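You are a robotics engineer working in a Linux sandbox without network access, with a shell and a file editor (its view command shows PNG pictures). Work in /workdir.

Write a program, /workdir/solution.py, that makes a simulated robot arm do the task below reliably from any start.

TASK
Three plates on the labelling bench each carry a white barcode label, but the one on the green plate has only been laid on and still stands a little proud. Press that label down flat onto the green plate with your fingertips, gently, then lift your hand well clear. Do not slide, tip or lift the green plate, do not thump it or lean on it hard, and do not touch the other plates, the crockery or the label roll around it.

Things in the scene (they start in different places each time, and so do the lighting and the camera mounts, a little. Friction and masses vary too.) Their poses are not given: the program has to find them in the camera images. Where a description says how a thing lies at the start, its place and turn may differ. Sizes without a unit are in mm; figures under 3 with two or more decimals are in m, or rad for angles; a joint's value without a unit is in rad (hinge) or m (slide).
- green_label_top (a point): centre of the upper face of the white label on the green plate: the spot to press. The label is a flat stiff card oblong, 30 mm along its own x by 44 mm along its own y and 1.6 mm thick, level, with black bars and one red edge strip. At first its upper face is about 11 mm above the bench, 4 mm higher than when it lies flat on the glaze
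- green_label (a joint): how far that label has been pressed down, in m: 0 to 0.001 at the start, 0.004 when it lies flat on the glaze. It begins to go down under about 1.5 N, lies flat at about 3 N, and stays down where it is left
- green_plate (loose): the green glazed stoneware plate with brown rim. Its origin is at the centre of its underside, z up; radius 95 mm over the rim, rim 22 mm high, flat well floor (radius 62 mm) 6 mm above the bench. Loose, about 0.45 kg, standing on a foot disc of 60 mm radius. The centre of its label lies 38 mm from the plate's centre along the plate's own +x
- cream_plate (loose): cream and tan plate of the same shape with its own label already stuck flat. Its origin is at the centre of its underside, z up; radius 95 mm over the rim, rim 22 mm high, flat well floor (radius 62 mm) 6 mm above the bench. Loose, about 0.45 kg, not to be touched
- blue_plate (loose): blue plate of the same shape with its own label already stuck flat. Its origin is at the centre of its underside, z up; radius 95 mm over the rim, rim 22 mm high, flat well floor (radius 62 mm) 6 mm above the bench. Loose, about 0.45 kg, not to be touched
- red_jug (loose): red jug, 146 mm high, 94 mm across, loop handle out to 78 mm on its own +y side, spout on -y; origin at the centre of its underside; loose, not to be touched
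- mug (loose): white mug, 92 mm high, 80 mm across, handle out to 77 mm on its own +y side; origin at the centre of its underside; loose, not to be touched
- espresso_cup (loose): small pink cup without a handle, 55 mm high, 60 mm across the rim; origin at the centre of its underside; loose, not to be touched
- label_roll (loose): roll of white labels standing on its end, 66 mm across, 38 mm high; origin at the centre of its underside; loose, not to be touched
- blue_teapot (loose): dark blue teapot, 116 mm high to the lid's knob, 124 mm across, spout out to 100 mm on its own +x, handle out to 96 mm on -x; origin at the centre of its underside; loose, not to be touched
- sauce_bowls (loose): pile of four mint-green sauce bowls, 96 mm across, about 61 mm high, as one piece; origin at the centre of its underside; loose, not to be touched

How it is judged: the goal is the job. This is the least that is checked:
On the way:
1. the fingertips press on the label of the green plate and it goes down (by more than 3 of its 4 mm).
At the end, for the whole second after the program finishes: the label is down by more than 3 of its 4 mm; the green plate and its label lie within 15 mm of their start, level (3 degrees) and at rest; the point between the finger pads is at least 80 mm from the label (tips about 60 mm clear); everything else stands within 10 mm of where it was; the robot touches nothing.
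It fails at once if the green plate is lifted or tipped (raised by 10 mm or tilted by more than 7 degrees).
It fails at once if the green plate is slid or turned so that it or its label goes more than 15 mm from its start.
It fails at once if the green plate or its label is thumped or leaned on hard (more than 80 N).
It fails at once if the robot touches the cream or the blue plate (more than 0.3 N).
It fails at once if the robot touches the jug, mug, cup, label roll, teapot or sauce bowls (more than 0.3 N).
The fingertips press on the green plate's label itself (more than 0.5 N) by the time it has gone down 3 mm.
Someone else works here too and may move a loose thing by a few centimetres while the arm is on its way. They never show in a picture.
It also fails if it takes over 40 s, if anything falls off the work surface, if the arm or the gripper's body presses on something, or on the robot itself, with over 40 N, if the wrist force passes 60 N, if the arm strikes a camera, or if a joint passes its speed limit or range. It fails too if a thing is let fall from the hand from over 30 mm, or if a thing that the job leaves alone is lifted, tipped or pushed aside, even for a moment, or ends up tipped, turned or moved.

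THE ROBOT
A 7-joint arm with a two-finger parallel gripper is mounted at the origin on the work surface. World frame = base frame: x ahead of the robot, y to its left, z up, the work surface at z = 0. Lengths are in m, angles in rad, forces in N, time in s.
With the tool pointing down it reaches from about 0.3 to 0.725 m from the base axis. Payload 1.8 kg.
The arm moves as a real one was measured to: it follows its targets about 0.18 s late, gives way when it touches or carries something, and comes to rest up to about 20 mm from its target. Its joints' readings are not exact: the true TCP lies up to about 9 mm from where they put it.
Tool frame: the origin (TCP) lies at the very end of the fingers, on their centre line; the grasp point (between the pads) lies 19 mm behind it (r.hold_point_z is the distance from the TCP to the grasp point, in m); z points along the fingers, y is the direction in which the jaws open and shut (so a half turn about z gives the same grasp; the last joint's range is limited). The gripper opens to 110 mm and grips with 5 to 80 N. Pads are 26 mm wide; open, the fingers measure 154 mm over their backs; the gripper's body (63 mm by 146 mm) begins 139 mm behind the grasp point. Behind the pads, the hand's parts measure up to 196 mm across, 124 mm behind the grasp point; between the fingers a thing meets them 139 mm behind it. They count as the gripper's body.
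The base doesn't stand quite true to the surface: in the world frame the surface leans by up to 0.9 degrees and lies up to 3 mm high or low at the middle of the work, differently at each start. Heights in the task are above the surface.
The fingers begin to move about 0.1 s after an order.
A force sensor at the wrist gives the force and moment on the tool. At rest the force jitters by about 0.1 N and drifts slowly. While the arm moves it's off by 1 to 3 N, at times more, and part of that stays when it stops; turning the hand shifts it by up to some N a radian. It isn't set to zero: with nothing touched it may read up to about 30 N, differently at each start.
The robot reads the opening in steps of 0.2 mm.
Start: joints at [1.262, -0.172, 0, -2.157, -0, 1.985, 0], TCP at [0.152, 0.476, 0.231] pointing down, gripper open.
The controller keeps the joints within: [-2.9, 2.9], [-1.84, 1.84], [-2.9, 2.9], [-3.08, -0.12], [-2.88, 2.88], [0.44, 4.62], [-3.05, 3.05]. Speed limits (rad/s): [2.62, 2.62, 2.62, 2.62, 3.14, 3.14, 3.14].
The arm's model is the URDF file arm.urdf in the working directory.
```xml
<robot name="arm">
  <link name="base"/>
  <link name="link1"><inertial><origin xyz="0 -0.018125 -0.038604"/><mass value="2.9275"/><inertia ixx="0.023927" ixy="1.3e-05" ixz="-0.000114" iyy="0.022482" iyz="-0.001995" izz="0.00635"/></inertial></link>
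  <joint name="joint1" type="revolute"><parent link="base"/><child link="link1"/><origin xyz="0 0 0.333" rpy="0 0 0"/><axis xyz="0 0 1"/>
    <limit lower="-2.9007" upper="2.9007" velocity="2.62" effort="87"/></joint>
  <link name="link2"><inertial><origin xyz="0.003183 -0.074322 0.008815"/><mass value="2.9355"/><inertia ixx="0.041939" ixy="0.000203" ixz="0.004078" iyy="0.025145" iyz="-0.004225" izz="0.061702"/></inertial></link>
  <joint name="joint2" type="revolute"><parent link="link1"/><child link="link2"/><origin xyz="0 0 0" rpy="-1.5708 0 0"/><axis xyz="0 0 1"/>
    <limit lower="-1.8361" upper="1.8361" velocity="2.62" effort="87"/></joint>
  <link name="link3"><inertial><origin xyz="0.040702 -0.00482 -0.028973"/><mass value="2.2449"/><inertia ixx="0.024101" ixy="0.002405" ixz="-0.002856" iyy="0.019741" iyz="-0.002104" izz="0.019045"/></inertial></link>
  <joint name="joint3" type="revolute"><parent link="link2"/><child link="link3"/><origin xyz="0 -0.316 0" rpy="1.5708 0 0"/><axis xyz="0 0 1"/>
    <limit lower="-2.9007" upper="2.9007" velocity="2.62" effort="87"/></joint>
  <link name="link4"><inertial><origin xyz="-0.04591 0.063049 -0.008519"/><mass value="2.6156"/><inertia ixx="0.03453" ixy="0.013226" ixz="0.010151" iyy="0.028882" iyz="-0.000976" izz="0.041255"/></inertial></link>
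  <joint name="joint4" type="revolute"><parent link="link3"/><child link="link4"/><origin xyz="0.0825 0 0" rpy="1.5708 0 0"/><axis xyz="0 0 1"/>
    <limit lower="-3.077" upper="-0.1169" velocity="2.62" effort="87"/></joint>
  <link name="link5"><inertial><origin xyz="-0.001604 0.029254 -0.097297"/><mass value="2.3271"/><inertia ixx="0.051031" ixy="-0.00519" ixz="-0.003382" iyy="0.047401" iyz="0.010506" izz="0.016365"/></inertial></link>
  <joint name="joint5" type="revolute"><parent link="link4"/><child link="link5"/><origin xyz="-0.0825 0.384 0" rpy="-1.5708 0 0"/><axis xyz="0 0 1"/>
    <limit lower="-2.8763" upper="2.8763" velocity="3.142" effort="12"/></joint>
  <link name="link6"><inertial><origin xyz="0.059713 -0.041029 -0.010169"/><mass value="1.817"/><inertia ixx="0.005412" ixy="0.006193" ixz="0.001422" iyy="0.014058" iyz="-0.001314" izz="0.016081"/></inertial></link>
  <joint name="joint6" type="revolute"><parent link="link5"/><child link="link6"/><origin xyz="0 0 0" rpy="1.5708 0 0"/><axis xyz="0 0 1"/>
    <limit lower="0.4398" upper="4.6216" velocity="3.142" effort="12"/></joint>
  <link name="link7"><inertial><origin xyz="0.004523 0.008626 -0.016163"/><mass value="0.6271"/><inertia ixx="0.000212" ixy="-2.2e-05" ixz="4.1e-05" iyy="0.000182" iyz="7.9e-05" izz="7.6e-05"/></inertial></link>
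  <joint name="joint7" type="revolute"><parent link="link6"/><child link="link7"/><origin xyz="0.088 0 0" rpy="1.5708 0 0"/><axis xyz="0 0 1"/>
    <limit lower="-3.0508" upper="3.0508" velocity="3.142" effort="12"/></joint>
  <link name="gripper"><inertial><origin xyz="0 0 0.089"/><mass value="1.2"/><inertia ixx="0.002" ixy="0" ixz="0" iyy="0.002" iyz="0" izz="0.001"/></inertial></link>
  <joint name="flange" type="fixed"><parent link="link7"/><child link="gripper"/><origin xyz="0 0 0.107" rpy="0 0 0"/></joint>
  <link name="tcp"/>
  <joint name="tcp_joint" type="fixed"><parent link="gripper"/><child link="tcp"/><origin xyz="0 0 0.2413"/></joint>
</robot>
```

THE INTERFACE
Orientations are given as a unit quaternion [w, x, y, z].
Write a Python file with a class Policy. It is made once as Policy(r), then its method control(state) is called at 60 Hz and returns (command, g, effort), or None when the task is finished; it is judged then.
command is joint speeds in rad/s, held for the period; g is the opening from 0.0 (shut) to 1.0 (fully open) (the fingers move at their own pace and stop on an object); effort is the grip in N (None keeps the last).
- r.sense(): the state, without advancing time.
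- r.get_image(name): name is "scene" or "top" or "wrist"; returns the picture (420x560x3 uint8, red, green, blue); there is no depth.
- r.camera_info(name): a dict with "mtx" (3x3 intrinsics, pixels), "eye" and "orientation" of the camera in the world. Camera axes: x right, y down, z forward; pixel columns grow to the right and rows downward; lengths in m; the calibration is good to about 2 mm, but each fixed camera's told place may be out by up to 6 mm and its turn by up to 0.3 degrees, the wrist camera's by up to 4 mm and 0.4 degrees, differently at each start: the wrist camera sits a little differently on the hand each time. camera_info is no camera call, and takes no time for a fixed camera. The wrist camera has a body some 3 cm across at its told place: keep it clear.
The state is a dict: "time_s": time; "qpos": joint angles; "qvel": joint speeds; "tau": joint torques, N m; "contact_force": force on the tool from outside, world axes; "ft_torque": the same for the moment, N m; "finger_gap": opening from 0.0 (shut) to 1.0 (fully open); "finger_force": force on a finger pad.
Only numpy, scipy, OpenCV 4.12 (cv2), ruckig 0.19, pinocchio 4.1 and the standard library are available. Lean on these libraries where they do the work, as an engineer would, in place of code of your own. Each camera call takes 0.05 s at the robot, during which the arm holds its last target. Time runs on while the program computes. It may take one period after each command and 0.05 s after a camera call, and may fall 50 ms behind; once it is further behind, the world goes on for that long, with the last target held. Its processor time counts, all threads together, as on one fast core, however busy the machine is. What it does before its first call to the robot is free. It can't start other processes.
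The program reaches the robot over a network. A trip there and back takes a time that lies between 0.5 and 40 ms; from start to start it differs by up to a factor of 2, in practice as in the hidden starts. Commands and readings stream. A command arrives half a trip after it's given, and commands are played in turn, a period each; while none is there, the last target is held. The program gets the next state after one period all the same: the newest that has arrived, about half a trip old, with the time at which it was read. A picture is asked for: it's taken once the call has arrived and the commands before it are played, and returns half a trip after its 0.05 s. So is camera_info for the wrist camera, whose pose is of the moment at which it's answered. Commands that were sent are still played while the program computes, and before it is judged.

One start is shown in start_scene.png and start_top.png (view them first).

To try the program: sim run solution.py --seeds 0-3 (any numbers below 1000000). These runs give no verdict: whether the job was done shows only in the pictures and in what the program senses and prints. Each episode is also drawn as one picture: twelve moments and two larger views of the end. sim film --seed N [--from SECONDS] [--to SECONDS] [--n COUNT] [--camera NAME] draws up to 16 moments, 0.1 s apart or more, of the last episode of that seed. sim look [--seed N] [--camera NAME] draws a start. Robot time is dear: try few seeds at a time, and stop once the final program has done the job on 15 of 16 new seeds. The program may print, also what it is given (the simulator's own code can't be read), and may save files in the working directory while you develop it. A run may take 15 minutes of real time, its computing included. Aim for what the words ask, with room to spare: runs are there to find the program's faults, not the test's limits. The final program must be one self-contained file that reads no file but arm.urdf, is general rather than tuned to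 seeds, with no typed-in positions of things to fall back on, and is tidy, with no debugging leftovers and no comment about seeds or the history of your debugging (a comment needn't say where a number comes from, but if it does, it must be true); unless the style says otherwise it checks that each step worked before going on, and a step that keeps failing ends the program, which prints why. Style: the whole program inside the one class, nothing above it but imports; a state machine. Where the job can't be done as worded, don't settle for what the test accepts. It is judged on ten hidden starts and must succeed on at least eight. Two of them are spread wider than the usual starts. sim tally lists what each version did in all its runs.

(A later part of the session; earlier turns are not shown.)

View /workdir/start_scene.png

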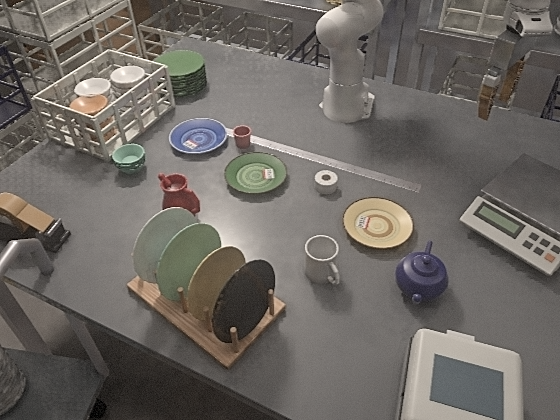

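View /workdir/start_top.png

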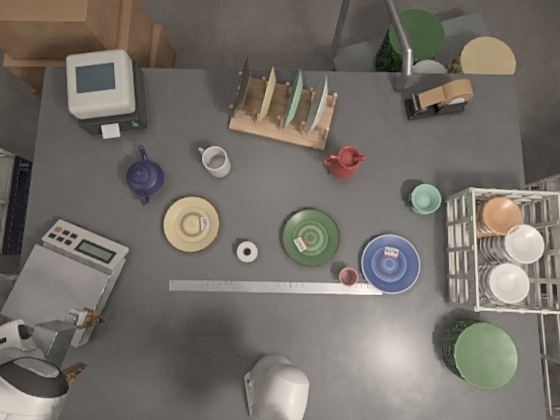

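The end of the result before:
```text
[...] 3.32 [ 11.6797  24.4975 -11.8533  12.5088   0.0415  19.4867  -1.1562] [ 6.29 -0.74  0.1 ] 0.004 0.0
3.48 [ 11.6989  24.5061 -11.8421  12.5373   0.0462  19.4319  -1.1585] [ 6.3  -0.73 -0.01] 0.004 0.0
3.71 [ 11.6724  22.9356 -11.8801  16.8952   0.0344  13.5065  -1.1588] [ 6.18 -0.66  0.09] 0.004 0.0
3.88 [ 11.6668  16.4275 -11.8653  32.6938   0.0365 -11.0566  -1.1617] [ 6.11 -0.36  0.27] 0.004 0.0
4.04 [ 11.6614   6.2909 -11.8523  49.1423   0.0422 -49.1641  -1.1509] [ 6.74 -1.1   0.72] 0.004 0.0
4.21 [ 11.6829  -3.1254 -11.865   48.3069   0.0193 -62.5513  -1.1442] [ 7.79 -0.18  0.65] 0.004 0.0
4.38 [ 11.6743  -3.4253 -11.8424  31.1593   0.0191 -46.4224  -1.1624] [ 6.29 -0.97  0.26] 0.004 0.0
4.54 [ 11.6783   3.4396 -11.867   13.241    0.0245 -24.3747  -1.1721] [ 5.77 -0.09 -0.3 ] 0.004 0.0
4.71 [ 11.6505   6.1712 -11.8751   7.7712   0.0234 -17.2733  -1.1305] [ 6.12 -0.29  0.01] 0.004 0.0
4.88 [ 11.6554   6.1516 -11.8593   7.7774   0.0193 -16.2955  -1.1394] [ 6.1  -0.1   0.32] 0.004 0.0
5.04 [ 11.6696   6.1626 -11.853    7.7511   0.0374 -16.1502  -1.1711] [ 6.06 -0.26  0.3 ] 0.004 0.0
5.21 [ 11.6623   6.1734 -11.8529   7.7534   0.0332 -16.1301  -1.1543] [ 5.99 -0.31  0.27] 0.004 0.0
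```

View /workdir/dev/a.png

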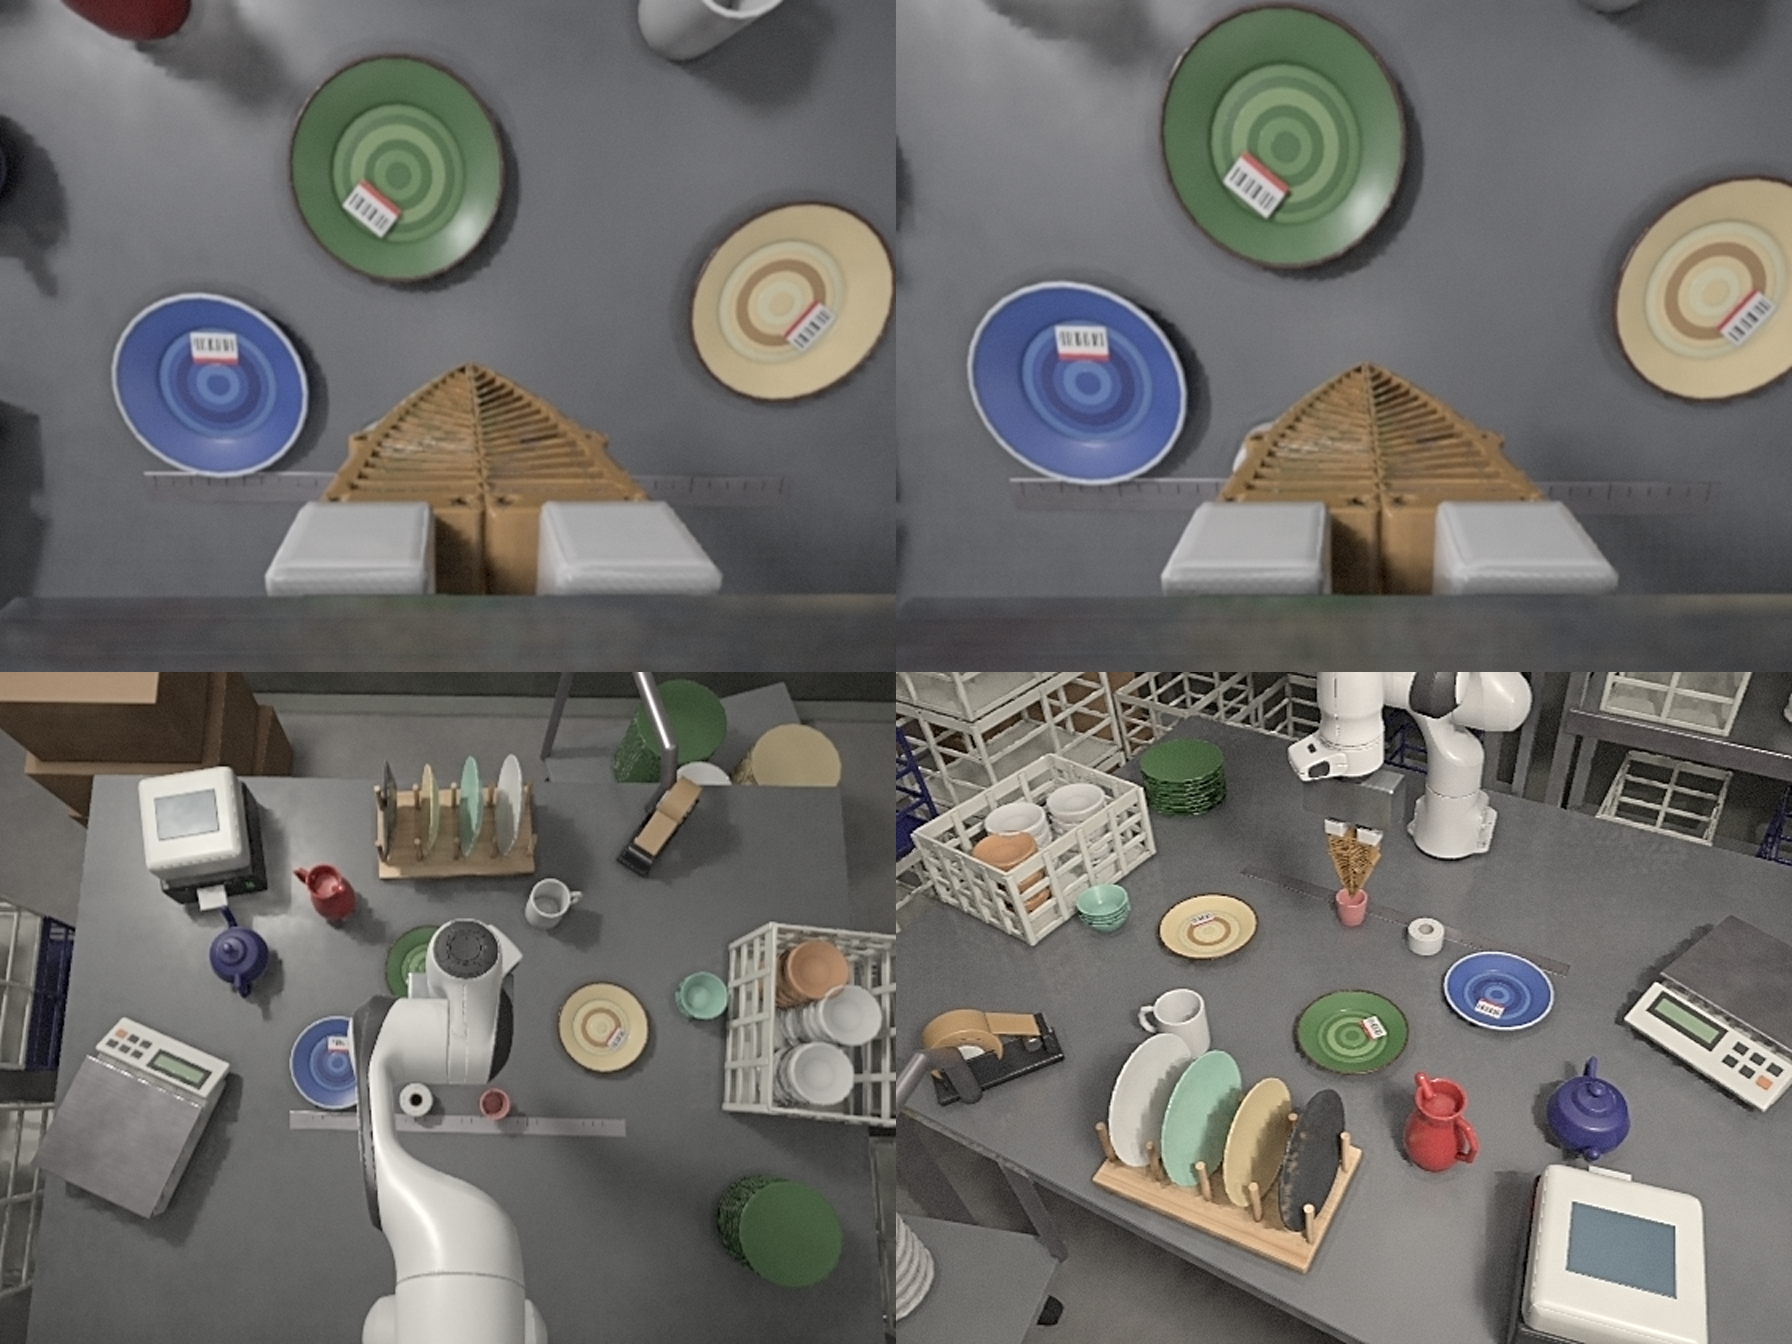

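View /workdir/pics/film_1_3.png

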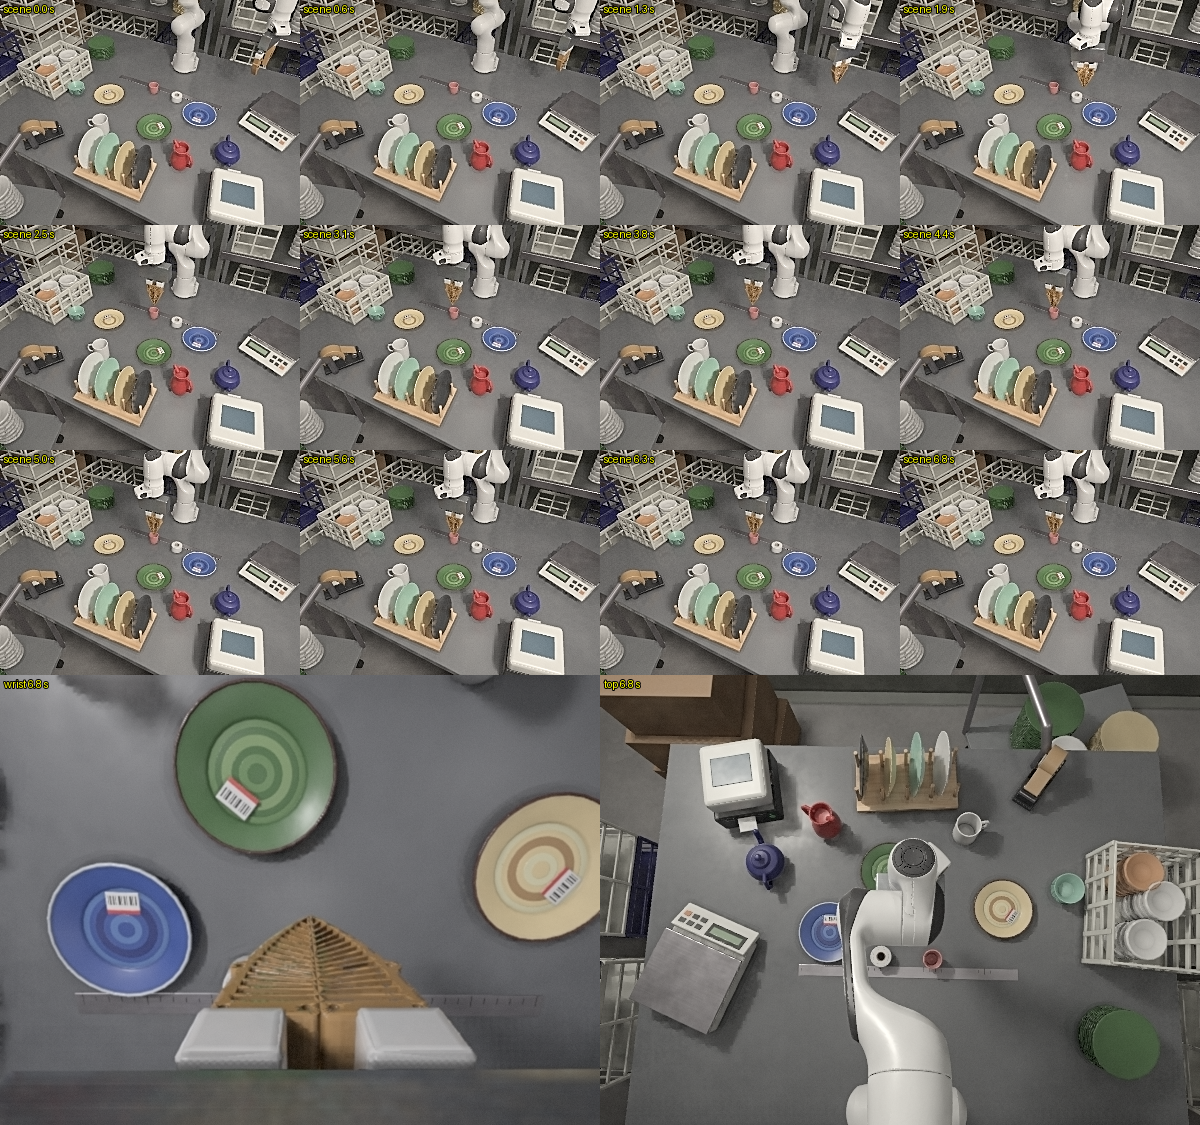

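```bash
cd /workdir; for s in $(seq 10 33); do sim look --seed $s --camera top; done >/dev/null; ls pics | wc -l
cat > dev/v2.py <<'E'
import pickle,cv2,numpy as np
from scipy.spatial.transform import Rotation as Rot
ims=[cv2.imread(f'pics/look_{i}.png') for i in range(5,29)]
cv2.imwrite('dev/b.png',np.vstack([np.hstack([im[40:400] for im in ims[i:i+4]]) for i in range(0,24,4)]))
log,shots=pickle.load(open('dev/probe.pkl','rb'))
def rect(sh,c,half,res,z):
    n,im,ci,_=sh;o=ci['orientation']; R=Rot.from_quat([*o[1:],o[0]]).as_matrix()
    A=np.array([[res,0,c[0]-half],[0,res,c[1]-half],[0,0,z]])-np.outer(ci['eye'],[0,0,1])
    N=int(2*half/res)+1
    return cv2.warpPerspective(im,ci['mtx']@R.T@A,(N,N),flags=cv2.INTER_CUBIC|cv2.WARP_INVERSE_MAP)
a=rect(shots[4],(.59,.04),.11,.00025,.01); b=rect(shots[0],(.59,.04),.44,.001,.01)
cv2.imwrite('dev/a.png',np.hstack([a,b])[...,::-1])
E
python3 dev/v2.py
```

View /workdir/dev/a.png

View /workdir/dev/b.png

```text
29
```

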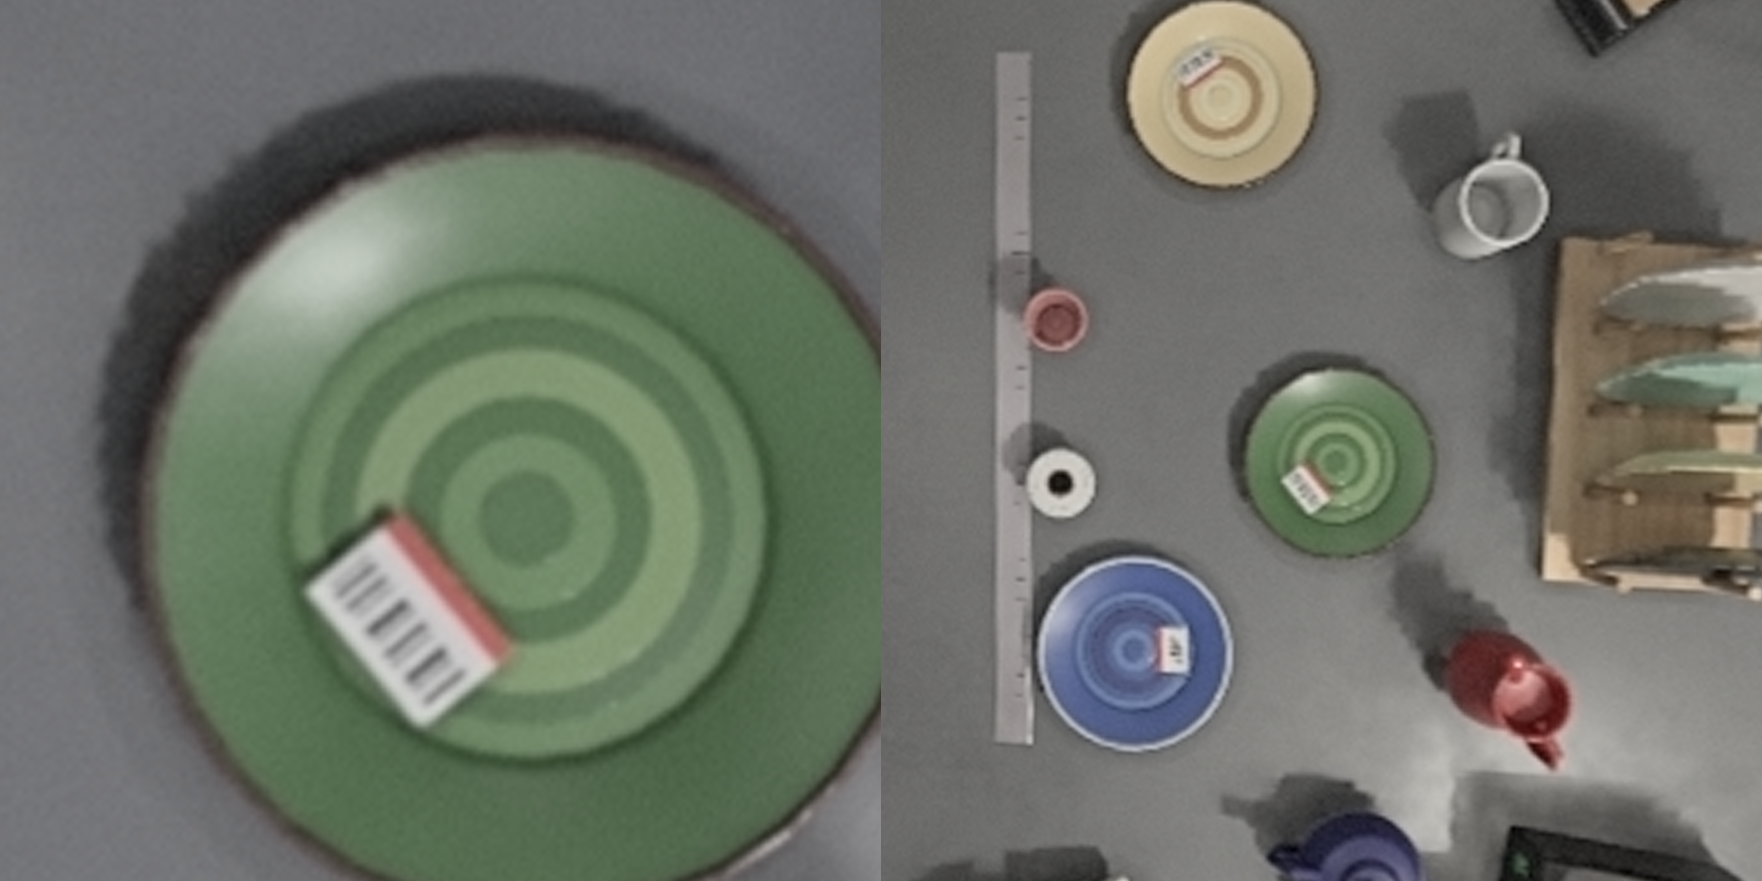

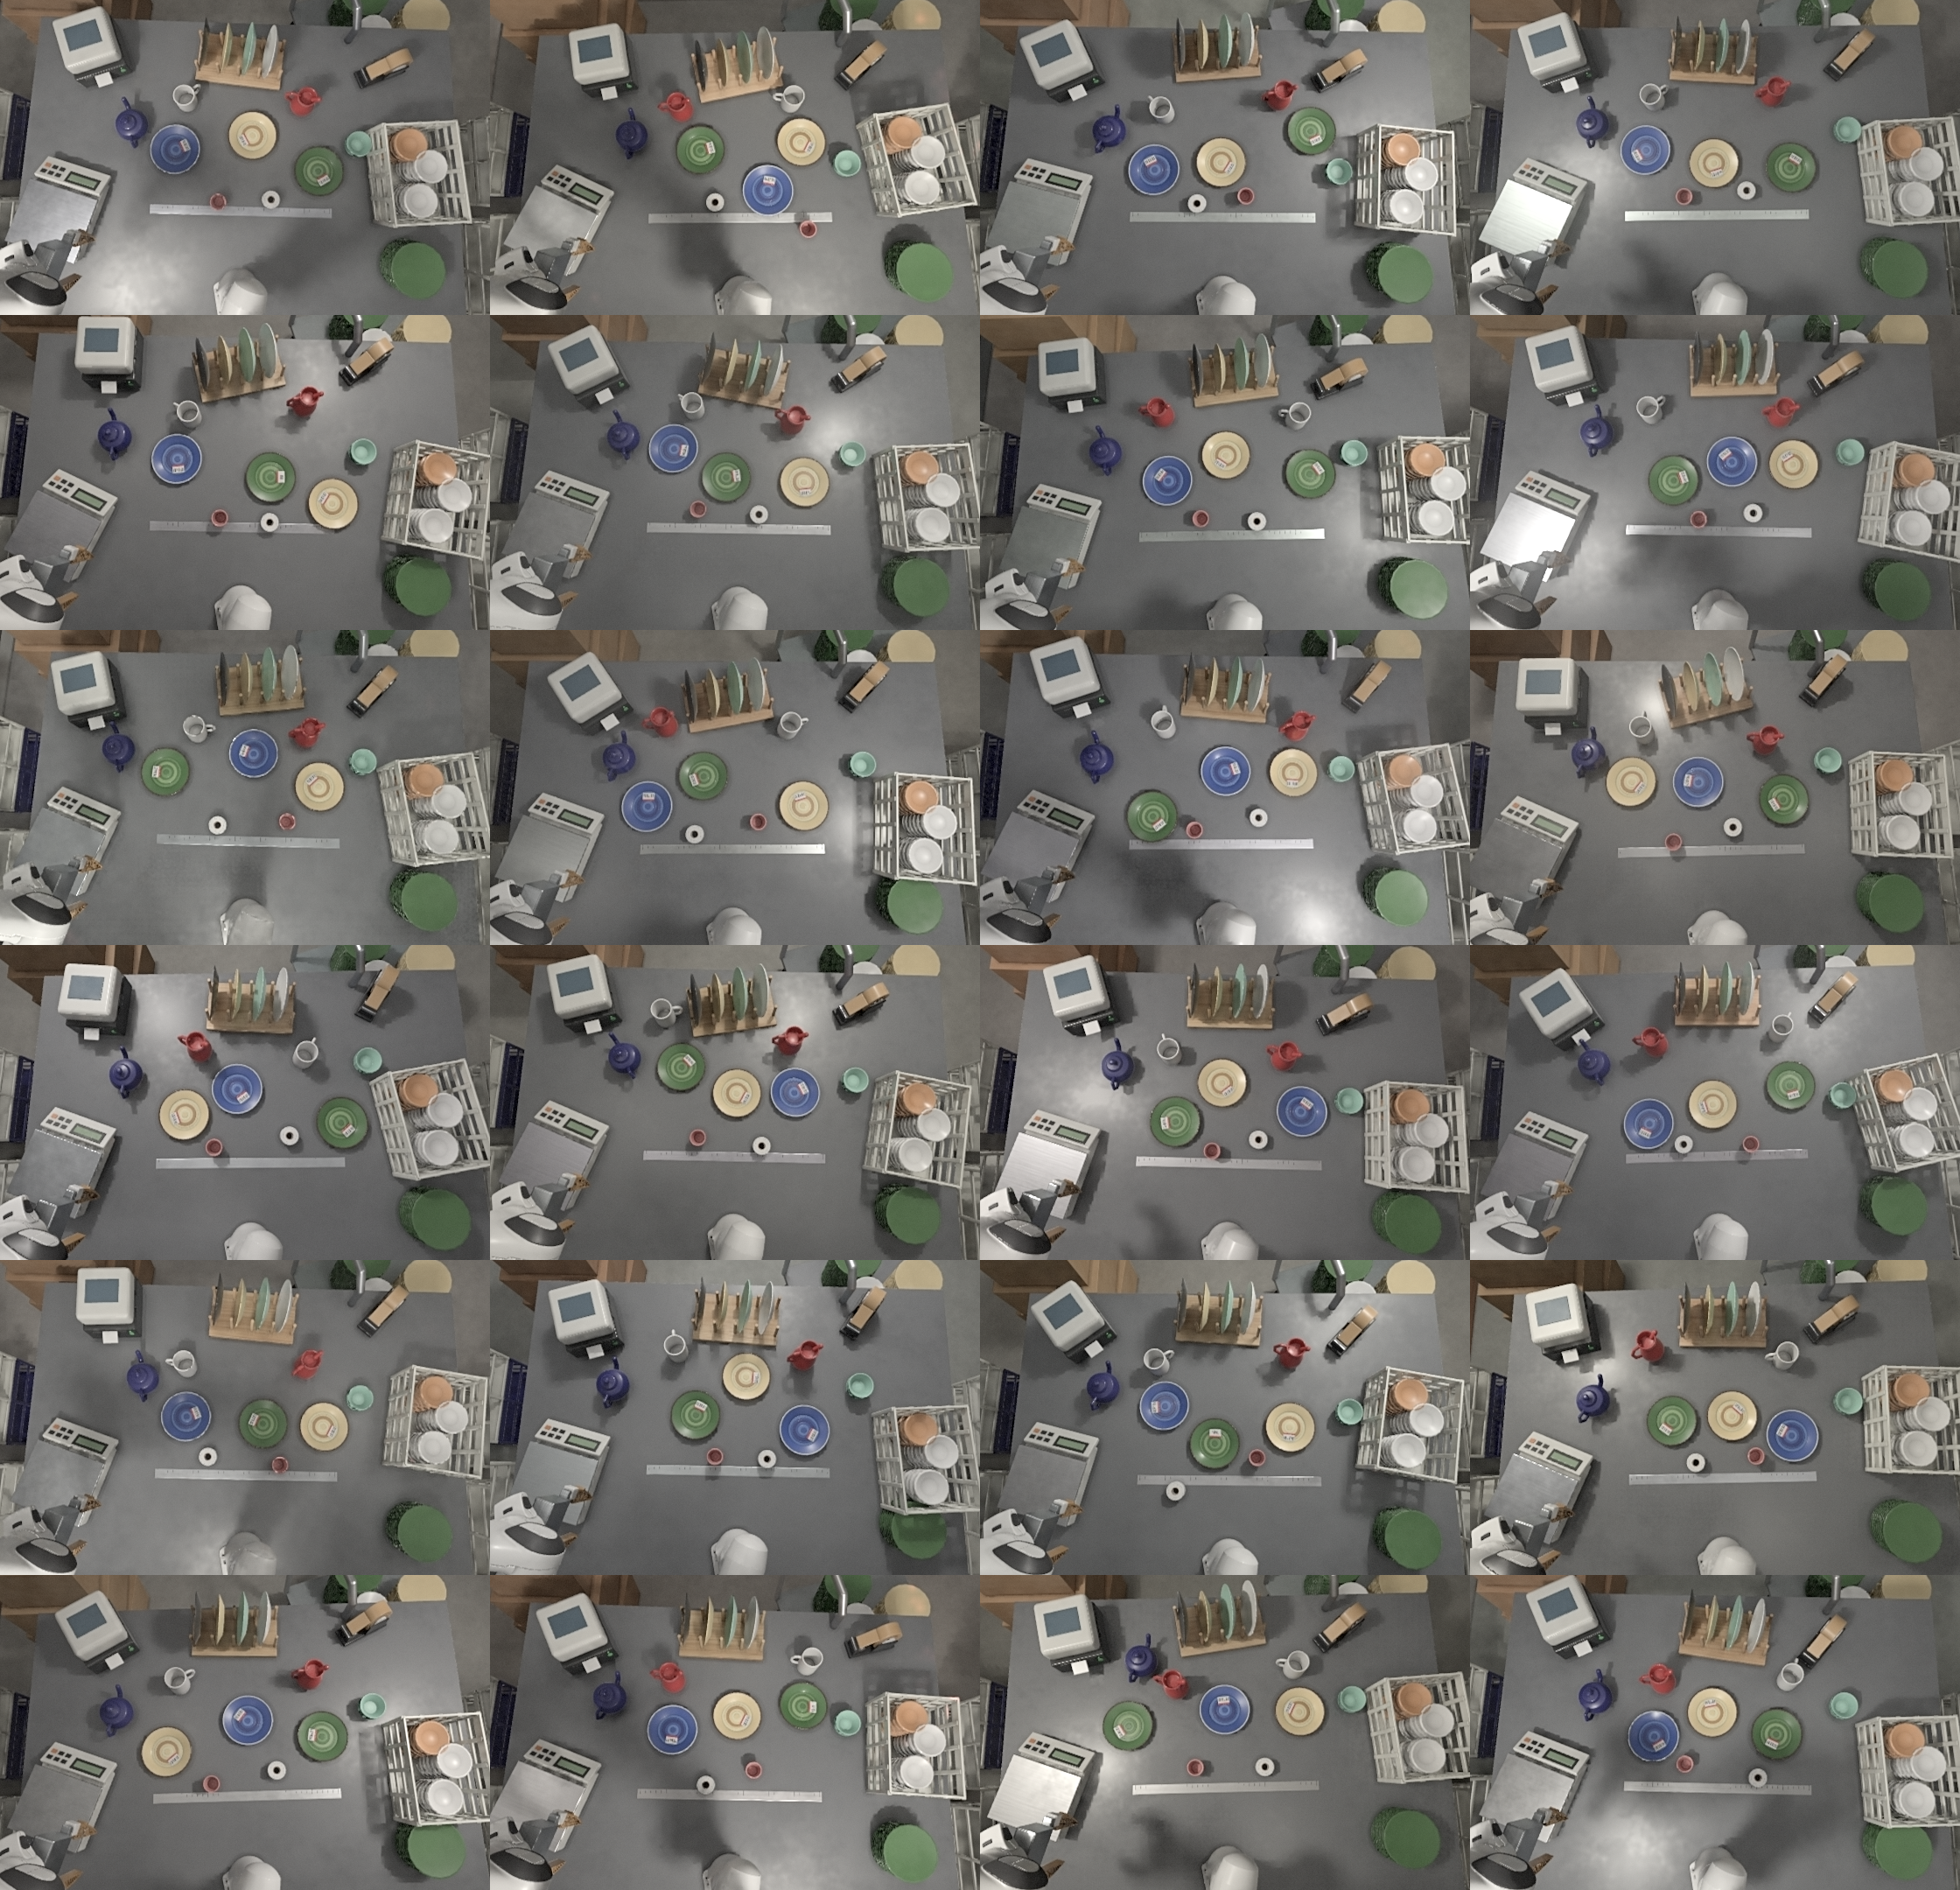

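```bash
cd /workdir; cat > dev/v3.py <<'E'
import pickle,cv2,numpy as np, pinocchio as pin
from scipy.spatial.transform import Rotation as Rot
from scipy.optimize import least_squares
np.set_printoptions(precision=4,suppress=True,linewidth=200)
log,shots=pickle.load(open('dev/probe.pkl','rb'))
m=pin.buildModelFromUrdf('arm.urdf');d=m.createData()
t=np.array([s['time_s'] for s,_ in log]);q=np.array([s['qpos'] for s,_ in log]);qc=np.array([c for _,c in log]);qd=np.array([s['qvel'] for s,_ in log]);tau=np.array([s['tau'] for s,_ in log])
print(np.diff(t)[:12])
print(np.diag(pin.crba(m,d,q[-1])))
for j in (0,1,3,5):
    def sim(p):
        T,T2,f,b,dl=p; x=q[0,j];v=0;out=[];tt=np.arange(t[1],t[-1],.002);u=np.interp(tt-dl,t,qc[:,j])
        for ui in u:
            a=(ui-x+b)/T-v; v2=v+a*.002/T2; fr=f/T*.002/T2; v=np.sign(v2)*max(abs(v2)-fr,0); x+=v*.002; out.append(x)
        return np.interp(t,tt,out)
    r=least_squares(lambda p:sim(p)-q[:,j],[.15,.04,.01,0,.02],bounds=([.02,.004,0,-.05,0],[.4,.3,.05,.05,.1]));print(j,r.x,np.std(r.fun))
def ray(sh,u,v):
    ci=sh[2];o=ci['orientation'];R=Rot.from_quat([*o[1:],o[0]]).as_matrix();r=R@np.linalg.solve(ci['mtx'],[u,v,1]);return ci['eye'],r/np.linalg.norm(r)
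def tri(a,b):
    A=0;B=0
    for e,r in (ray(shots[5],*a),ray(shots[6],*b)):
        P=np.eye(3)-np.outer(r,r);A=A+P;B=B+P@e
    return np.linalg.solve(A,B)
f=lambda x,y,ox:((x-ox)/1.6,(y-672)/1.6)
print('crate',tri(f(772,924,0),f(1008,868,896)),tri(f(757,1117,0),f(1147,789,896)))
print('rack',tri(f(390,790,0),f(1305,1105,896)))
E
python3 dev/v3.py
```

```text
[0.1667 0.0166 0.0167 0.0167 0.0166 0.0167 0.0167 0.0166 0.0167 0.0167 0.0166 0.0167]
[1.1985 1.9838 1.3358 1.232  0.0462 0.0887 0.0011]
0 [0.1864 0.0965 0.0121 0.0026 0.    ] 0.001148001740314564
1 [0.2986 0.1295 0.0101 0.015  0.    ] 0.0018386058329394946
3 [0.1412 0.1549 0.0123 0.0028 0.0263] 0.0016704635029556269
5 [0.1128 0.043  0.0181 0.0018 0.1   ] 0.0009241799672443977
crate [ 0.6645 -0.5788  0.1785] [ 0.3113 -0.5476  0.1451]
rack [0.8958 0.1388 0.217 ]
```

```bash
cd /workdir; cat > solution.py <<'E'
import cv2
import numpy as np
import pinocchio as pin
from ruckig import InputParameter, Ruckig, Synchronization, Trajectory
from scipy.spatial.transform import Rotation


class Policy:
    """Presses the proud label flat onto the green plate with the shut fingertips.

    A state machine: each state is a generator that yields one joint-speed command per period
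    and returns the name of the next state.

        SURVEY -> INSPECT -> AIM -> LOWER -> PRESS -> LIFT -> VERIFY -> DONE

    A step that did not work goes back to an earlier state; one that keeps failing goes to FAILED.
    A hand pose is (azimuth, radius, height, last joint), always with the fingers pointing down.
    A plate pose is (x, y, heading of the plate's own +x, on which the label lies).
    """

    DT = 1 / 60
    GRIP = 20.0
    MAX_RETRIES = 3             # for each state
    LAST_APPROACH_TIME = 28.0   # an approach begun later could not be finished in time

    # The plate and its label.
    PLATE_RADIUS = 0.095
    FLOOR_Z = 0.006
    LABEL_Z = 0.011
    LABEL_OFFSET = 0.038
    LABEL_HALF = (0.015, 0.022)
    STRIP_WIDTH = 0.006

    # Motion.
    TRAVEL_Z = 0.22
    LOW_Z = LABEL_Z + 0.035
    DEEPEST_Z = LABEL_Z - 0.025
    REACH = (0.28, 0.76)
    VANTAGE_REACH = (0.36, 0.66)
    VANTAGE_OFFSET = 0.23
    LAST_JOINT_LIMIT = 2.95
    MAX_SPEED = (0.9, 0.25, 0.16, 1.8)
    MAX_ACCELERATION = (1.6, 0.6, 0.4, 4.0)
    MAX_JERK = (8.0, 3.0, 2.0, 20.0)
    ARM_LAG = 0.2
    TRIM_GAIN = 3.0
    TRIM_LIMIT = 0.07

    # Pressing.
    PRESS_SPEED = 0.012
    PRESS_FORCE = 7.5
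    FIRM_FORCE = 6.0
    TOUCH_FORCE = 2.5
    BUMP_FORCE = 10.0
    FORCE_GAIN = 0.002          # m/s per N
    DWELL = 0.5
    MIN_DROP = 0.002

    def __init__(self, r):
        cv2.setNumThreads(1)
        self.r = r
        self.model = pin.buildModelFromUrdf("arm.urdf")
        self.data = self.model.createData()
        self.tcp = self.model.getFrameId("tcp")
        self.states = {"SURVEY": self.survey, "INSPECT": self.inspect, "AIM": self.aim,
                       "LOWER": self.lower, "PRESS": self.press, "LIFT": self.lift,
                       "VERIFY": self.verify}
        self.state = "SURVEY"
        self.steps = self.states[self.state]()
        self.retries = dict.fromkeys(self.states, 0)
        self.plate = None
        self.height_before = None
        self.pressed = False

        self.now = r.sense()
        self.q_ref = np.array(self.now["qpos"])     # where the joints should be
        self.q_due = self.q_ref.copy()              # the same, as late as the arm follows
        self.trim = np.zeros(7)                     # added to the target against friction and sag
        tip = self.tip()
        self.pose = np.array([self.q_ref[0], np.hypot(*tip[:2]), tip[2], self.q_ref[6]])
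        self.force = np.array(self.now["contact_force"])
        self.force_zero = self.force.copy()

    def control(self, state):
        self.now = state
        self.force += 0.3 * (state["contact_force"] - self.force)
        while self.state in self.states:
            try:
                return next(self.steps), 0.0, self.GRIP
            except StopIteration as finished:
                self.state = finished.value
                if self.state in self.states:
                    self.steps = self.states[self.state]()
        return None

    # ------------------------------------------------------------------ states

    def survey(self):
        """Find the labelled green plate in a fixed camera while the fingers shut."""
        yield from self.wait(0.1)
        for camera in ("top", "scene"):
            self.plate = self.find_plate(self.view(camera), np.zeros(2), self.REACH[1] + 0.05)
            if self.plate is not None:
                return "INSPECT"
        return self.retry("SURVEY", "no green plate with a label is in sight")

    def inspect(self):
        """Measure from the side how high the label stands before it is pressed."""
        yield from self.move(self.vantage_pose())
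        yield from self.settle(0.01)
        if self.now["finger_gap"] > 0.05:
            return self.retry("INSPECT", "the fingers have not shut")
        self.height_before = self.measure_label_height()
        if self.height_before is None:
            return self.retry("SURVEY", "the wrist camera cannot make out the label")
        return "AIM"

    def aim(self):
        """Hover over the label and locate it with the wrist camera."""
        if self.now["time_s"] > self.LAST_APPROACH_TIME:
            return self.fail("no time is left for another approach")
        if not self.REACH[0] < np.hypot(*self.label_centre()) < self.REACH[1]:
            return self.fail("the label is out of reach")
        yield from self.move(self.pose_over_label(self.TRAVEL_Z))
        yield from self.settle(0.01)
        shift = self.track_plate()
        if shift is None:
            return self.retry("SURVEY", "the plate is not under the hand")
        if shift > 0.02:
            return self.retry("AIM", "the plate has been moved")
        return "LOWER"

    def lower(self):
        """Come down to just above the label and check that the fingertips are over it."""
        self.force_zero = self.force.copy()
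        if not (yield from self.move(self.pose_over_label(self.LOW_Z), guarded=True)):
            return self.retry("LIFT", "the hand met something on the way down")
        yield from self.settle(0.004)
        shift = self.track_plate()
        if shift is None or shift > 0.015:
            return self.retry("LIFT", "the label is no longer under the fingertips")
        yield from self.move(self.pose_over_label(self.LOW_Z))
        if not (yield from self.settle(0.003)):
            return self.retry("LOWER", "the fingertips do not settle over the label")
        return "PRESS"

    def press(self):
        """Creep down, hold a light force on the label for a moment."""
        yield from self.wait(0.2)
        self.force_zero = self.force.copy()
        deadline = self.now["time_s"] + 8.0
        touched, held = False, 0.0
        while held < self.DWELL:
            load = self.force - self.force_zero
            if np.linalg.norm(load) > 2 * self.BUMP_FORCE:
                return self.retry("LIFT", "the force on the fingertips rose too high")
            if self.tip()[2] < self.DEEPEST_Z or self.now["time_s"] > deadline:
                return self.retry("LIFT", "the fingertips found nothing firm to press on")
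            touched = touched or load[2] > self.TOUCH_FORCE
            held = held + self.DT if load[2] > self.FIRM_FORCE else 0.0
            speed = np.clip(self.FORCE_GAIN * (self.PRESS_FORCE - load[2]),
                            -self.PRESS_SPEED, self.PRESS_SPEED)
            yield self.step(self.pose - [0, 0, speed * self.DT, 0], trimming=not touched)
        self.pressed = True
        return "LIFT"

    def lift(self):
        """Raise the hand straight up, well clear."""
        azimuth, radius, _, last_joint = self.pose
        yield from self.move([azimuth, radius, self.TRAVEL_Z, last_joint], trimming=False)
        if self.tip()[2] < self.TRAVEL_Z - 0.05:
            return self.retry("LIFT", "the hand has not risen")
        return "VERIFY" if self.pressed else "AIM"

    def verify(self):
        """Look from the side again: the label must have gone down."""
        yield from self.move(self.vantage_pose())
        yield from self.settle(0.01)
        height = self.measure_label_height()
        if height is None:
            return self.retry("VERIFY", "the wrist camera cannot make out the pressed label")
        drop = self.height_before - height
        if drop < self.MIN_DROP:
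            self.pressed = False
            return self.retry("AIM", f"the label is seen only {1000 * drop:.1f} mm lower")
        print(f"Done: the label was pressed and is seen {1000 * drop:.1f} mm lower.")
        return "DONE"

    def retry(self, next_state, reason):
        self.retries[self.state] += 1
        if self.retries[self.state] > self.MAX_RETRIES:
            return self.fail(reason)
        print(f"{self.state}: {reason}; going on with {next_state}.")
        return next_state

    def fail(self, reason):
        print(f"Giving up in {self.state}: {reason}.")
        return "FAILED"

    # ------------------------------------------------------------------ hand poses

    @staticmethod
    def unit(angle):
        return np.array([np.cos(angle), np.sin(angle)])

    def label_centre(self):
        return self.plate[:2] + self.LABEL_OFFSET * self.unit(self.plate[2])

    def pose_at(self, xy, z):
        """The hand over xy, its camera side facing the plate's centre.

        Turned this way over the label, fingers, body and camera stay above the plate's own
        footprint, and so clear of whatever stands around it.
        """
        azimuth = np.arctan2(xy[1], xy[0])
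        turn = azimuth - self.plate[2] - np.pi
        turn = (turn - self.pose[3] + np.pi) % (2 * np.pi) - np.pi + self.pose[3]
        if abs(turn) > self.LAST_JOINT_LIMIT + 0.6:
            turn -= np.sign(turn) * 2 * np.pi
        turn = np.clip(turn, -self.LAST_JOINT_LIMIT, self.LAST_JOINT_LIMIT)
        return np.array([azimuth, np.hypot(*xy), z, turn])

    def pose_over_label(self, z):
        return self.pose_at(self.label_centre(), z)

    def vantage_pose(self):
        """A pose that sees the label obliquely, from the side nearer the middle of the reach."""
        side = self.VANTAGE_OFFSET * self.unit(self.plate[2] + np.pi / 2)
        middle = np.array([np.mean(self.VANTAGE_REACH), 0.0])
        xy = min(self.label_centre() + side, self.label_centre() - side,
                 key=lambda spot: np.linalg.norm(spot - middle))
        pose = self.pose_at(xy, self.TRAVEL_Z)
        pose[1] = np.clip(pose[1], *self.VANTAGE_REACH)
        return pose

    # ------------------------------------------------------------------ motion

    def frame(self, q):
        pin.framesForwardKinematics(self.model, self.data, q)
        return self.data.oMf[self.tcp]

    def tip(self):
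        return self.frame(np.asarray(self.now["qpos"])).translation.copy()

    def joints_for(self, pose):
        """Inverse kinematics next to the present reference; joints 3 and 5 stay at rest."""
        azimuth, radius, z, last_joint = pose
        position = np.append(radius * self.unit(azimuth), z)
        rotation = pin.rpy.rpyToMatrix(np.pi, 0.0, azimuth - last_joint)
        q, used = self.q_ref.copy(), [0, 1, 3, 5, 6]
        for _ in range(2):
            frame = self.frame(q)
            error = np.append(position - frame.translation, pin.log3(rotation @ frame.rotation.T))
            jacobian = pin.computeFrameJacobian(self.model, self.data, q, self.tcp,
                                                pin.LOCAL_WORLD_ALIGNED)[:, used]
            q[used] += np.linalg.solve(jacobian.T @ jacobian + 1e-4 * np.eye(5), jacobian.T @ error)
        return q

    def step(self, pose, trimming=True):
        """Joint speeds that advance the reference to pose and trim out the error of slow joints."""
        q = self.joints_for(pose)
        speed = (q - self.q_ref) / self.DT
        self.q_due += (q - self.q_due) * self.DT / self.ARM_LAG
        self.pose, self.q_ref = np.array(pose), q
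        if not trimming:
            return speed
        gain = self.TRIM_GAIN / (1 + ((q - self.q_due) / 0.03) ** 2)
        trim = np.clip(self.trim + gain * (self.q_due - self.now["qpos"]) * self.DT,
                       -self.TRIM_LIMIT, self.TRIM_LIMIT)
        speed += (trim - self.trim) / self.DT
        self.trim = trim
        return speed

    def move(self, goal, guarded=False, trimming=True):
        """Go to a hand pose. A guarded move stops, returning False, if the hand meets something."""
        request, path = InputParameter(4), Trajectory(4)
        request.current_position, request.target_position = list(self.pose), list(goal)
        request.max_velocity = self.MAX_SPEED
        request.max_acceleration = self.MAX_ACCELERATION
        request.max_jerk = self.MAX_JERK
        request.synchronization = Synchronization.Phase
        Ruckig(4).calculate(request, path)
        for tick in range(1, int(path.duration / self.DT) + 2):
            if guarded and np.linalg.norm(self.force - self.force_zero) > self.BUMP_FORCE:
                return False
            yield self.step(path.at_time(min(tick * self.DT, path.duration))[0], trimming)
        return True

    def settle(self, tolerance, timeout=2.5):
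        """Hold the pose until the fingertips rest within tolerance of it; False if they do not."""
        goal = self.frame(self.q_ref).translation.copy()
        trail = []
        for _ in range(round(timeout / self.DT)):
            yield self.step(self.pose)
            trail = trail[-9:] + [self.tip()]
            resting = len(trail) == 10 and np.linalg.norm(trail[-1] - trail[0]) < 0.001
            if resting and np.linalg.norm(trail[-1] - goal) < tolerance:
                return True
        return False

    def wait(self, seconds):
        for _ in range(round(seconds / self.DT)):
            yield self.step(self.pose, trimming=False)

    # ------------------------------------------------------------------ vision

    def view(self, camera):
        """A picture, the matrix from world rays to its pixels, and the camera's place."""
        image = self.r.get_image(camera)
        info = self.r.camera_info(camera)
        rotation = Rotation.from_quat(info["orientation"], scalar_first=True).as_matrix()
        return image.astype(np.float32), info["mtx"] @ rotation.T, np.asarray(info["eye"])

    @staticmethod
    def sample(view, x, y, z):
        """The colours seen at the world points (x, y, z); x and y are 2-D arrays."""
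        image, projection, eye = view
        rays = np.stack([x - eye[0], y - eye[1], np.full_like(x, z - eye[2])], axis=-1)
        pixels = rays @ projection.T
        pixels = (pixels[..., :2] / pixels[..., 2:]).astype(np.float32)
        return cv2.remap(image, pixels, None, cv2.INTER_CUBIC)

    @staticmethod
    def greenness(colours):
        red, green, blue = np.moveaxis(colours, -1, 0)
        return (green - np.maximum(red, blue)) / (green + 10)

    def find_plate(self, view, near, distance):
        """The pose of a green plate with a label within distance of near, or None."""
        pitch = 0.003
        cells = round((distance + 1.25 * self.PLATE_RADIUS) / pitch)
        dx, dy = np.meshgrid(*2 * [pitch * np.arange(-cells, cells + 1)])
        colours = self.sample(view, near[0] + dx, near[1] + dy, 0.018)
        green = (self.greenness(colours) > 0.07).astype(np.float32)

        cells = round(1.2 * self.PLATE_RADIUS / pitch)
        radius = pitch * np.hypot(*np.mgrid[-cells:cells + 1, -cells:cells + 1]) / self.PLATE_RADIUS
        inside, outside = (radius > 0.65) & (radius < 0.97), (radius > 0.97) & (radius < 1.2)
        score = cv2.filter2D(green, -1, inside / inside.sum() - outside / outside.sum())
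        score[np.hypot(dx, dy) > distance] = 0

        for _ in range(4):
            best = np.unravel_index(score.argmax(), score.shape)
            if score[best] < 0.4:
                break
            centre = self.ring_centre(view, near + [dx[best], dy[best]])
            heading = self.label_heading(view, centre)
            if heading is not None:
                return np.append(centre, heading)
            score[np.hypot(dx - dx[best], dy - dy[best]) < self.PLATE_RADIUS] = 0
        return None

    def ring_centre(self, view, centre):
        """Refine the plate's centre until the glaze rings in its well are concentric about it."""
        pitch = 0.001
        radii = np.arange(0.005, 0.058, pitch)
        spokes = self.unit(np.linspace(0, 2 * np.pi, 72, endpoint=False))
        for _ in range(6):
            x, y = centre[:, None, None] + spokes[:, :, None] * radii
            colours = self.sample(view, x, y, self.FLOOR_Z)
            glaze = (self.greenness(colours) > 0.05).astype(np.float32)
            glaze = cv2.erode(glaze, np.ones((5, 7), np.uint8))
            shade = cv2.GaussianBlur(np.log(colours.sum(axis=-1).clip(1)), (7, 1), 1.2)
            edges = np.gradient(shade, axis=1)
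            profile = (glaze * edges).sum(axis=0) / (glaze.sum(axis=0) + 1)
            residual = edges - profile
            weight = glaze / (1 + (residual / 0.03) ** 2)
            slopes = -spokes[:, :, None] * np.gradient(profile, pitch) * weight
            shift = np.linalg.lstsq(slopes.reshape(2, -1).T, (residual * weight).ravel())[0]
            centre = centre + np.clip(shift, -0.002, 0.002)
        return centre

    def label_heading(self, view, centre):
        """The direction from the plate's centre to its label, or None if no label is there.

        It goes by the label's red inner edge, which the fingers never hide.
        """
        headings = np.radians(np.arange(360.0))
        cos, sin = self.unit(headings)[:, :, None]
        inner = self.LABEL_OFFSET - self.LABEL_HALF[0]
        along, across = (grid.ravel() for grid in np.meshgrid(
            inner + self.STRIP_WIDTH * np.linspace(0.2, 0.8, 3),
            self.LABEL_HALF[1] * np.linspace(-1, 1, 23)))
        colours = self.sample(view, centre[0] + cos * along - sin * across,
                              centre[1] + sin * along + cos * across, self.LABEL_Z)
        red, green, blue = np.moveaxis(colours, -1, 0)
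        redness = ((red + blue - 2 * green) / (red + green + blue + 10)).mean(axis=1)
        self.dbg = (redness.max(), np.median(redness))
        if redness.max() < 0.0 or redness.max() - np.median(redness) < 0.15:
            return None
        weight = (redness - (0.7 * redness.max() + 0.3 * np.median(redness))).clip(0)
        return np.angle(weight @ np.exp(1j * headings))

    def track_plate(self, view=None):
        """Update the plate's pose from the wrist camera; how far the label shifted, or None."""
        plate = self.find_plate(view or self.view("wrist"), self.plate[:2], 0.09)
        if plate is None:
            return None
        before, self.plate = self.label_centre(), plate
        return np.linalg.norm(self.label_centre() - before)

    def measure_label_height(self):
        """The label's height over the well floor, from its parallax against the rings, or None."""
        view = self.view("wrist")
        if self.track_plate(view) is None:
            return None
        pitch = 0.0005
        u, v = np.meshgrid(pitch * np.arange(-42, 43), pitch * np.arange(-56, 57))
        half_u, half_v = self.LABEL_HALF
        card = np.clip(np.minimum(half_u - abs(u), half_v - abs(v)) / pitch + 0.5, 0, 1)
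        template = cv2.GaussianBlur(card.astype(np.float32), (0, 0), 2.0)

        axes = np.column_stack([self.unit(self.plate[2]), self.unit(self.plate[2] + np.pi / 2)])
        x, y = self.label_centre()[:, None, None] + np.tensordot(axes, [u, v], 1)
        red = np.ascontiguousarray(self.sample(view, x, y, self.FLOOR_Z)[..., 0])
        without_bars = cv2.morphologyEx(red, cv2.MORPH_CLOSE, np.ones((13, 1), np.uint8))
        try:
            match, warp = cv2.findTransformECC(
                template, without_bars, np.eye(2, 3, dtype=np.float32), cv2.MOTION_EUCLIDEAN,
                (cv2.TERM_CRITERIA_COUNT | cv2.TERM_CRITERIA_EPS, 40, 1e-5))
        except cv2.error:
            return None
        if match < 0.8:
            return None
        middle = (np.array(u.shape[::-1]) - 1) / 2
        seen = self.label_centre() + axes @ (warp @ np.append(middle, 1) - middle) * pitch
        heading = self.plate[2] + np.arctan2(warp[1, 0], warp[0, 0])
        parallax = seen - self.plate[:2] - self.LABEL_OFFSET * self.unit(heading)
        eye = view[2]
        slant = (seen - eye[:2]) / (eye[2] - self.FLOOR_Z)
        self.dbg2 = (match, parallax @ axes, slant @ axes)
        return parallax @ slant / (slant @ slant)
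E
cat > dev/off.py <<'E'
import sys,pickle,cv2,numpy as np,time
sys.path.insert(0,'.')
from solution import Policy
from scipy.spatial.transform import Rotation as Rot
np.set_printoptions(precision=4,suppress=True,linewidth=200)
log,shots=pickle.load(open('dev/probe.pkl','rb'))
class R:
    def sense(s): return log[0][0]
    def get_image(s,n): return s.sh[1]
    def camera_info(s,n): return s.sh[2]
r=R();p=Policy(r)
for i in (0,1,3,4):
    r.sh=shots[i];t=time.time();pl=p.find_plate(p.view(''),np.zeros(2),.81);print(shots[i][0],pl,p.dbg,time.time()-t)
    if i>1: p.plate=pl;t=time.time();print(p.measure_label_height(),p.dbg2,time.time()-t)
for i in range(2,29):
    r.sh=(0,cv2.imread(f'pics/look_{i}.png')[...,::-1].copy(),shots[0][2]);pl=p.find_plate(p.view(''),np.zeros(2),.81);print(i,pl,np.array(p.dbg))
E
python3 dev/off.py
```

```text
top None (np.float32(-0.20291054), np.float32(-0.20763995)) 0.1562056541442871
scene [0.6074 0.0663 2.4524] (np.float32(0.03882563), np.float32(-0.17657186)) 0.0927581787109375
wrist [0.6124 0.0595 2.4515] (np.float32(0.106682904), np.float32(-0.16639364)) 0.08217906951904297
0.00757213819668308 (0.9318727482505931, array([ 0.0014, -0.0008]), array([ 0.0788, -0.1562])) 0.022230148315429688
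wrist [0.6122 0.0605 2.4541] (np.float32(0.12357749), np.float32(-0.16379613)) 0.0851430892944336
0.005970114500875134 (0.9356917388834025, array([ 0.0013, -0.0008]), array([ 0.0742, -0.1881])) 0.02217888832092285
2 None [-0.1985 -0.2023]
3 None [-0.1912 -0.1973]
4 None [-0.2029 -0.2076]
5 [ 0.4423 -0.2625 -2.5929] [ 0.013  -0.1414]
6 None [-0.182  -0.1845]
7 None [-0.1699 -0.1738]
8 [ 0.4568 -0.2695 -0.5528] [ 0.0053 -0.1583]
9 [ 0.4736 -0.079  -1.5071] [ 0.0075 -0.1508]
10 None [-0.1837 -0.1866]
11 None [-0.125  -0.1389]
12 [ 0.4543  0.1787 -1.1972] [ 0.0088 -0.1429]
13 [0.5431 0.3304 1.5219] [ 0.004  -0.1653]
14 [0.5309 0.1433 1.9513] [ 0.0054 -0.1515]
15 [ 0.3711  0.2936 -2.4437] [ 0.0041 -0.1655]
16 [ 0.449  -0.2425  2.1001] [ 0.0078 -0.163 ]
17 [ 0.4191 -0.3488 -2.3913] [ 0.0209 -0.168 ]
18 [ 0.6257  0.2336 -0.7935] [ 0.003  -0.1612]
19 None [-0.197  -0.2141]
20 None [-0.1872 -0.1908]
21 [ 0.4664 -0.0496  1.1624] [ 0.005  -0.1579]
22 None [-0.1869 -0.1897]
23 [ 0.3888  0.0565 -0.0174] [ 0.0056 -0.1683]
24 [0.4726 0.1856 2.5375] [ 0.0033 -0.1519]
25 None [-0.1454 -0.1572]
26 [ 0.5988 -0.2431 -1.6153] [ 0.0057 -0.1577]
27 None [-0.2033 -0.2118]
28 None [-0.191  -0.1955]
```

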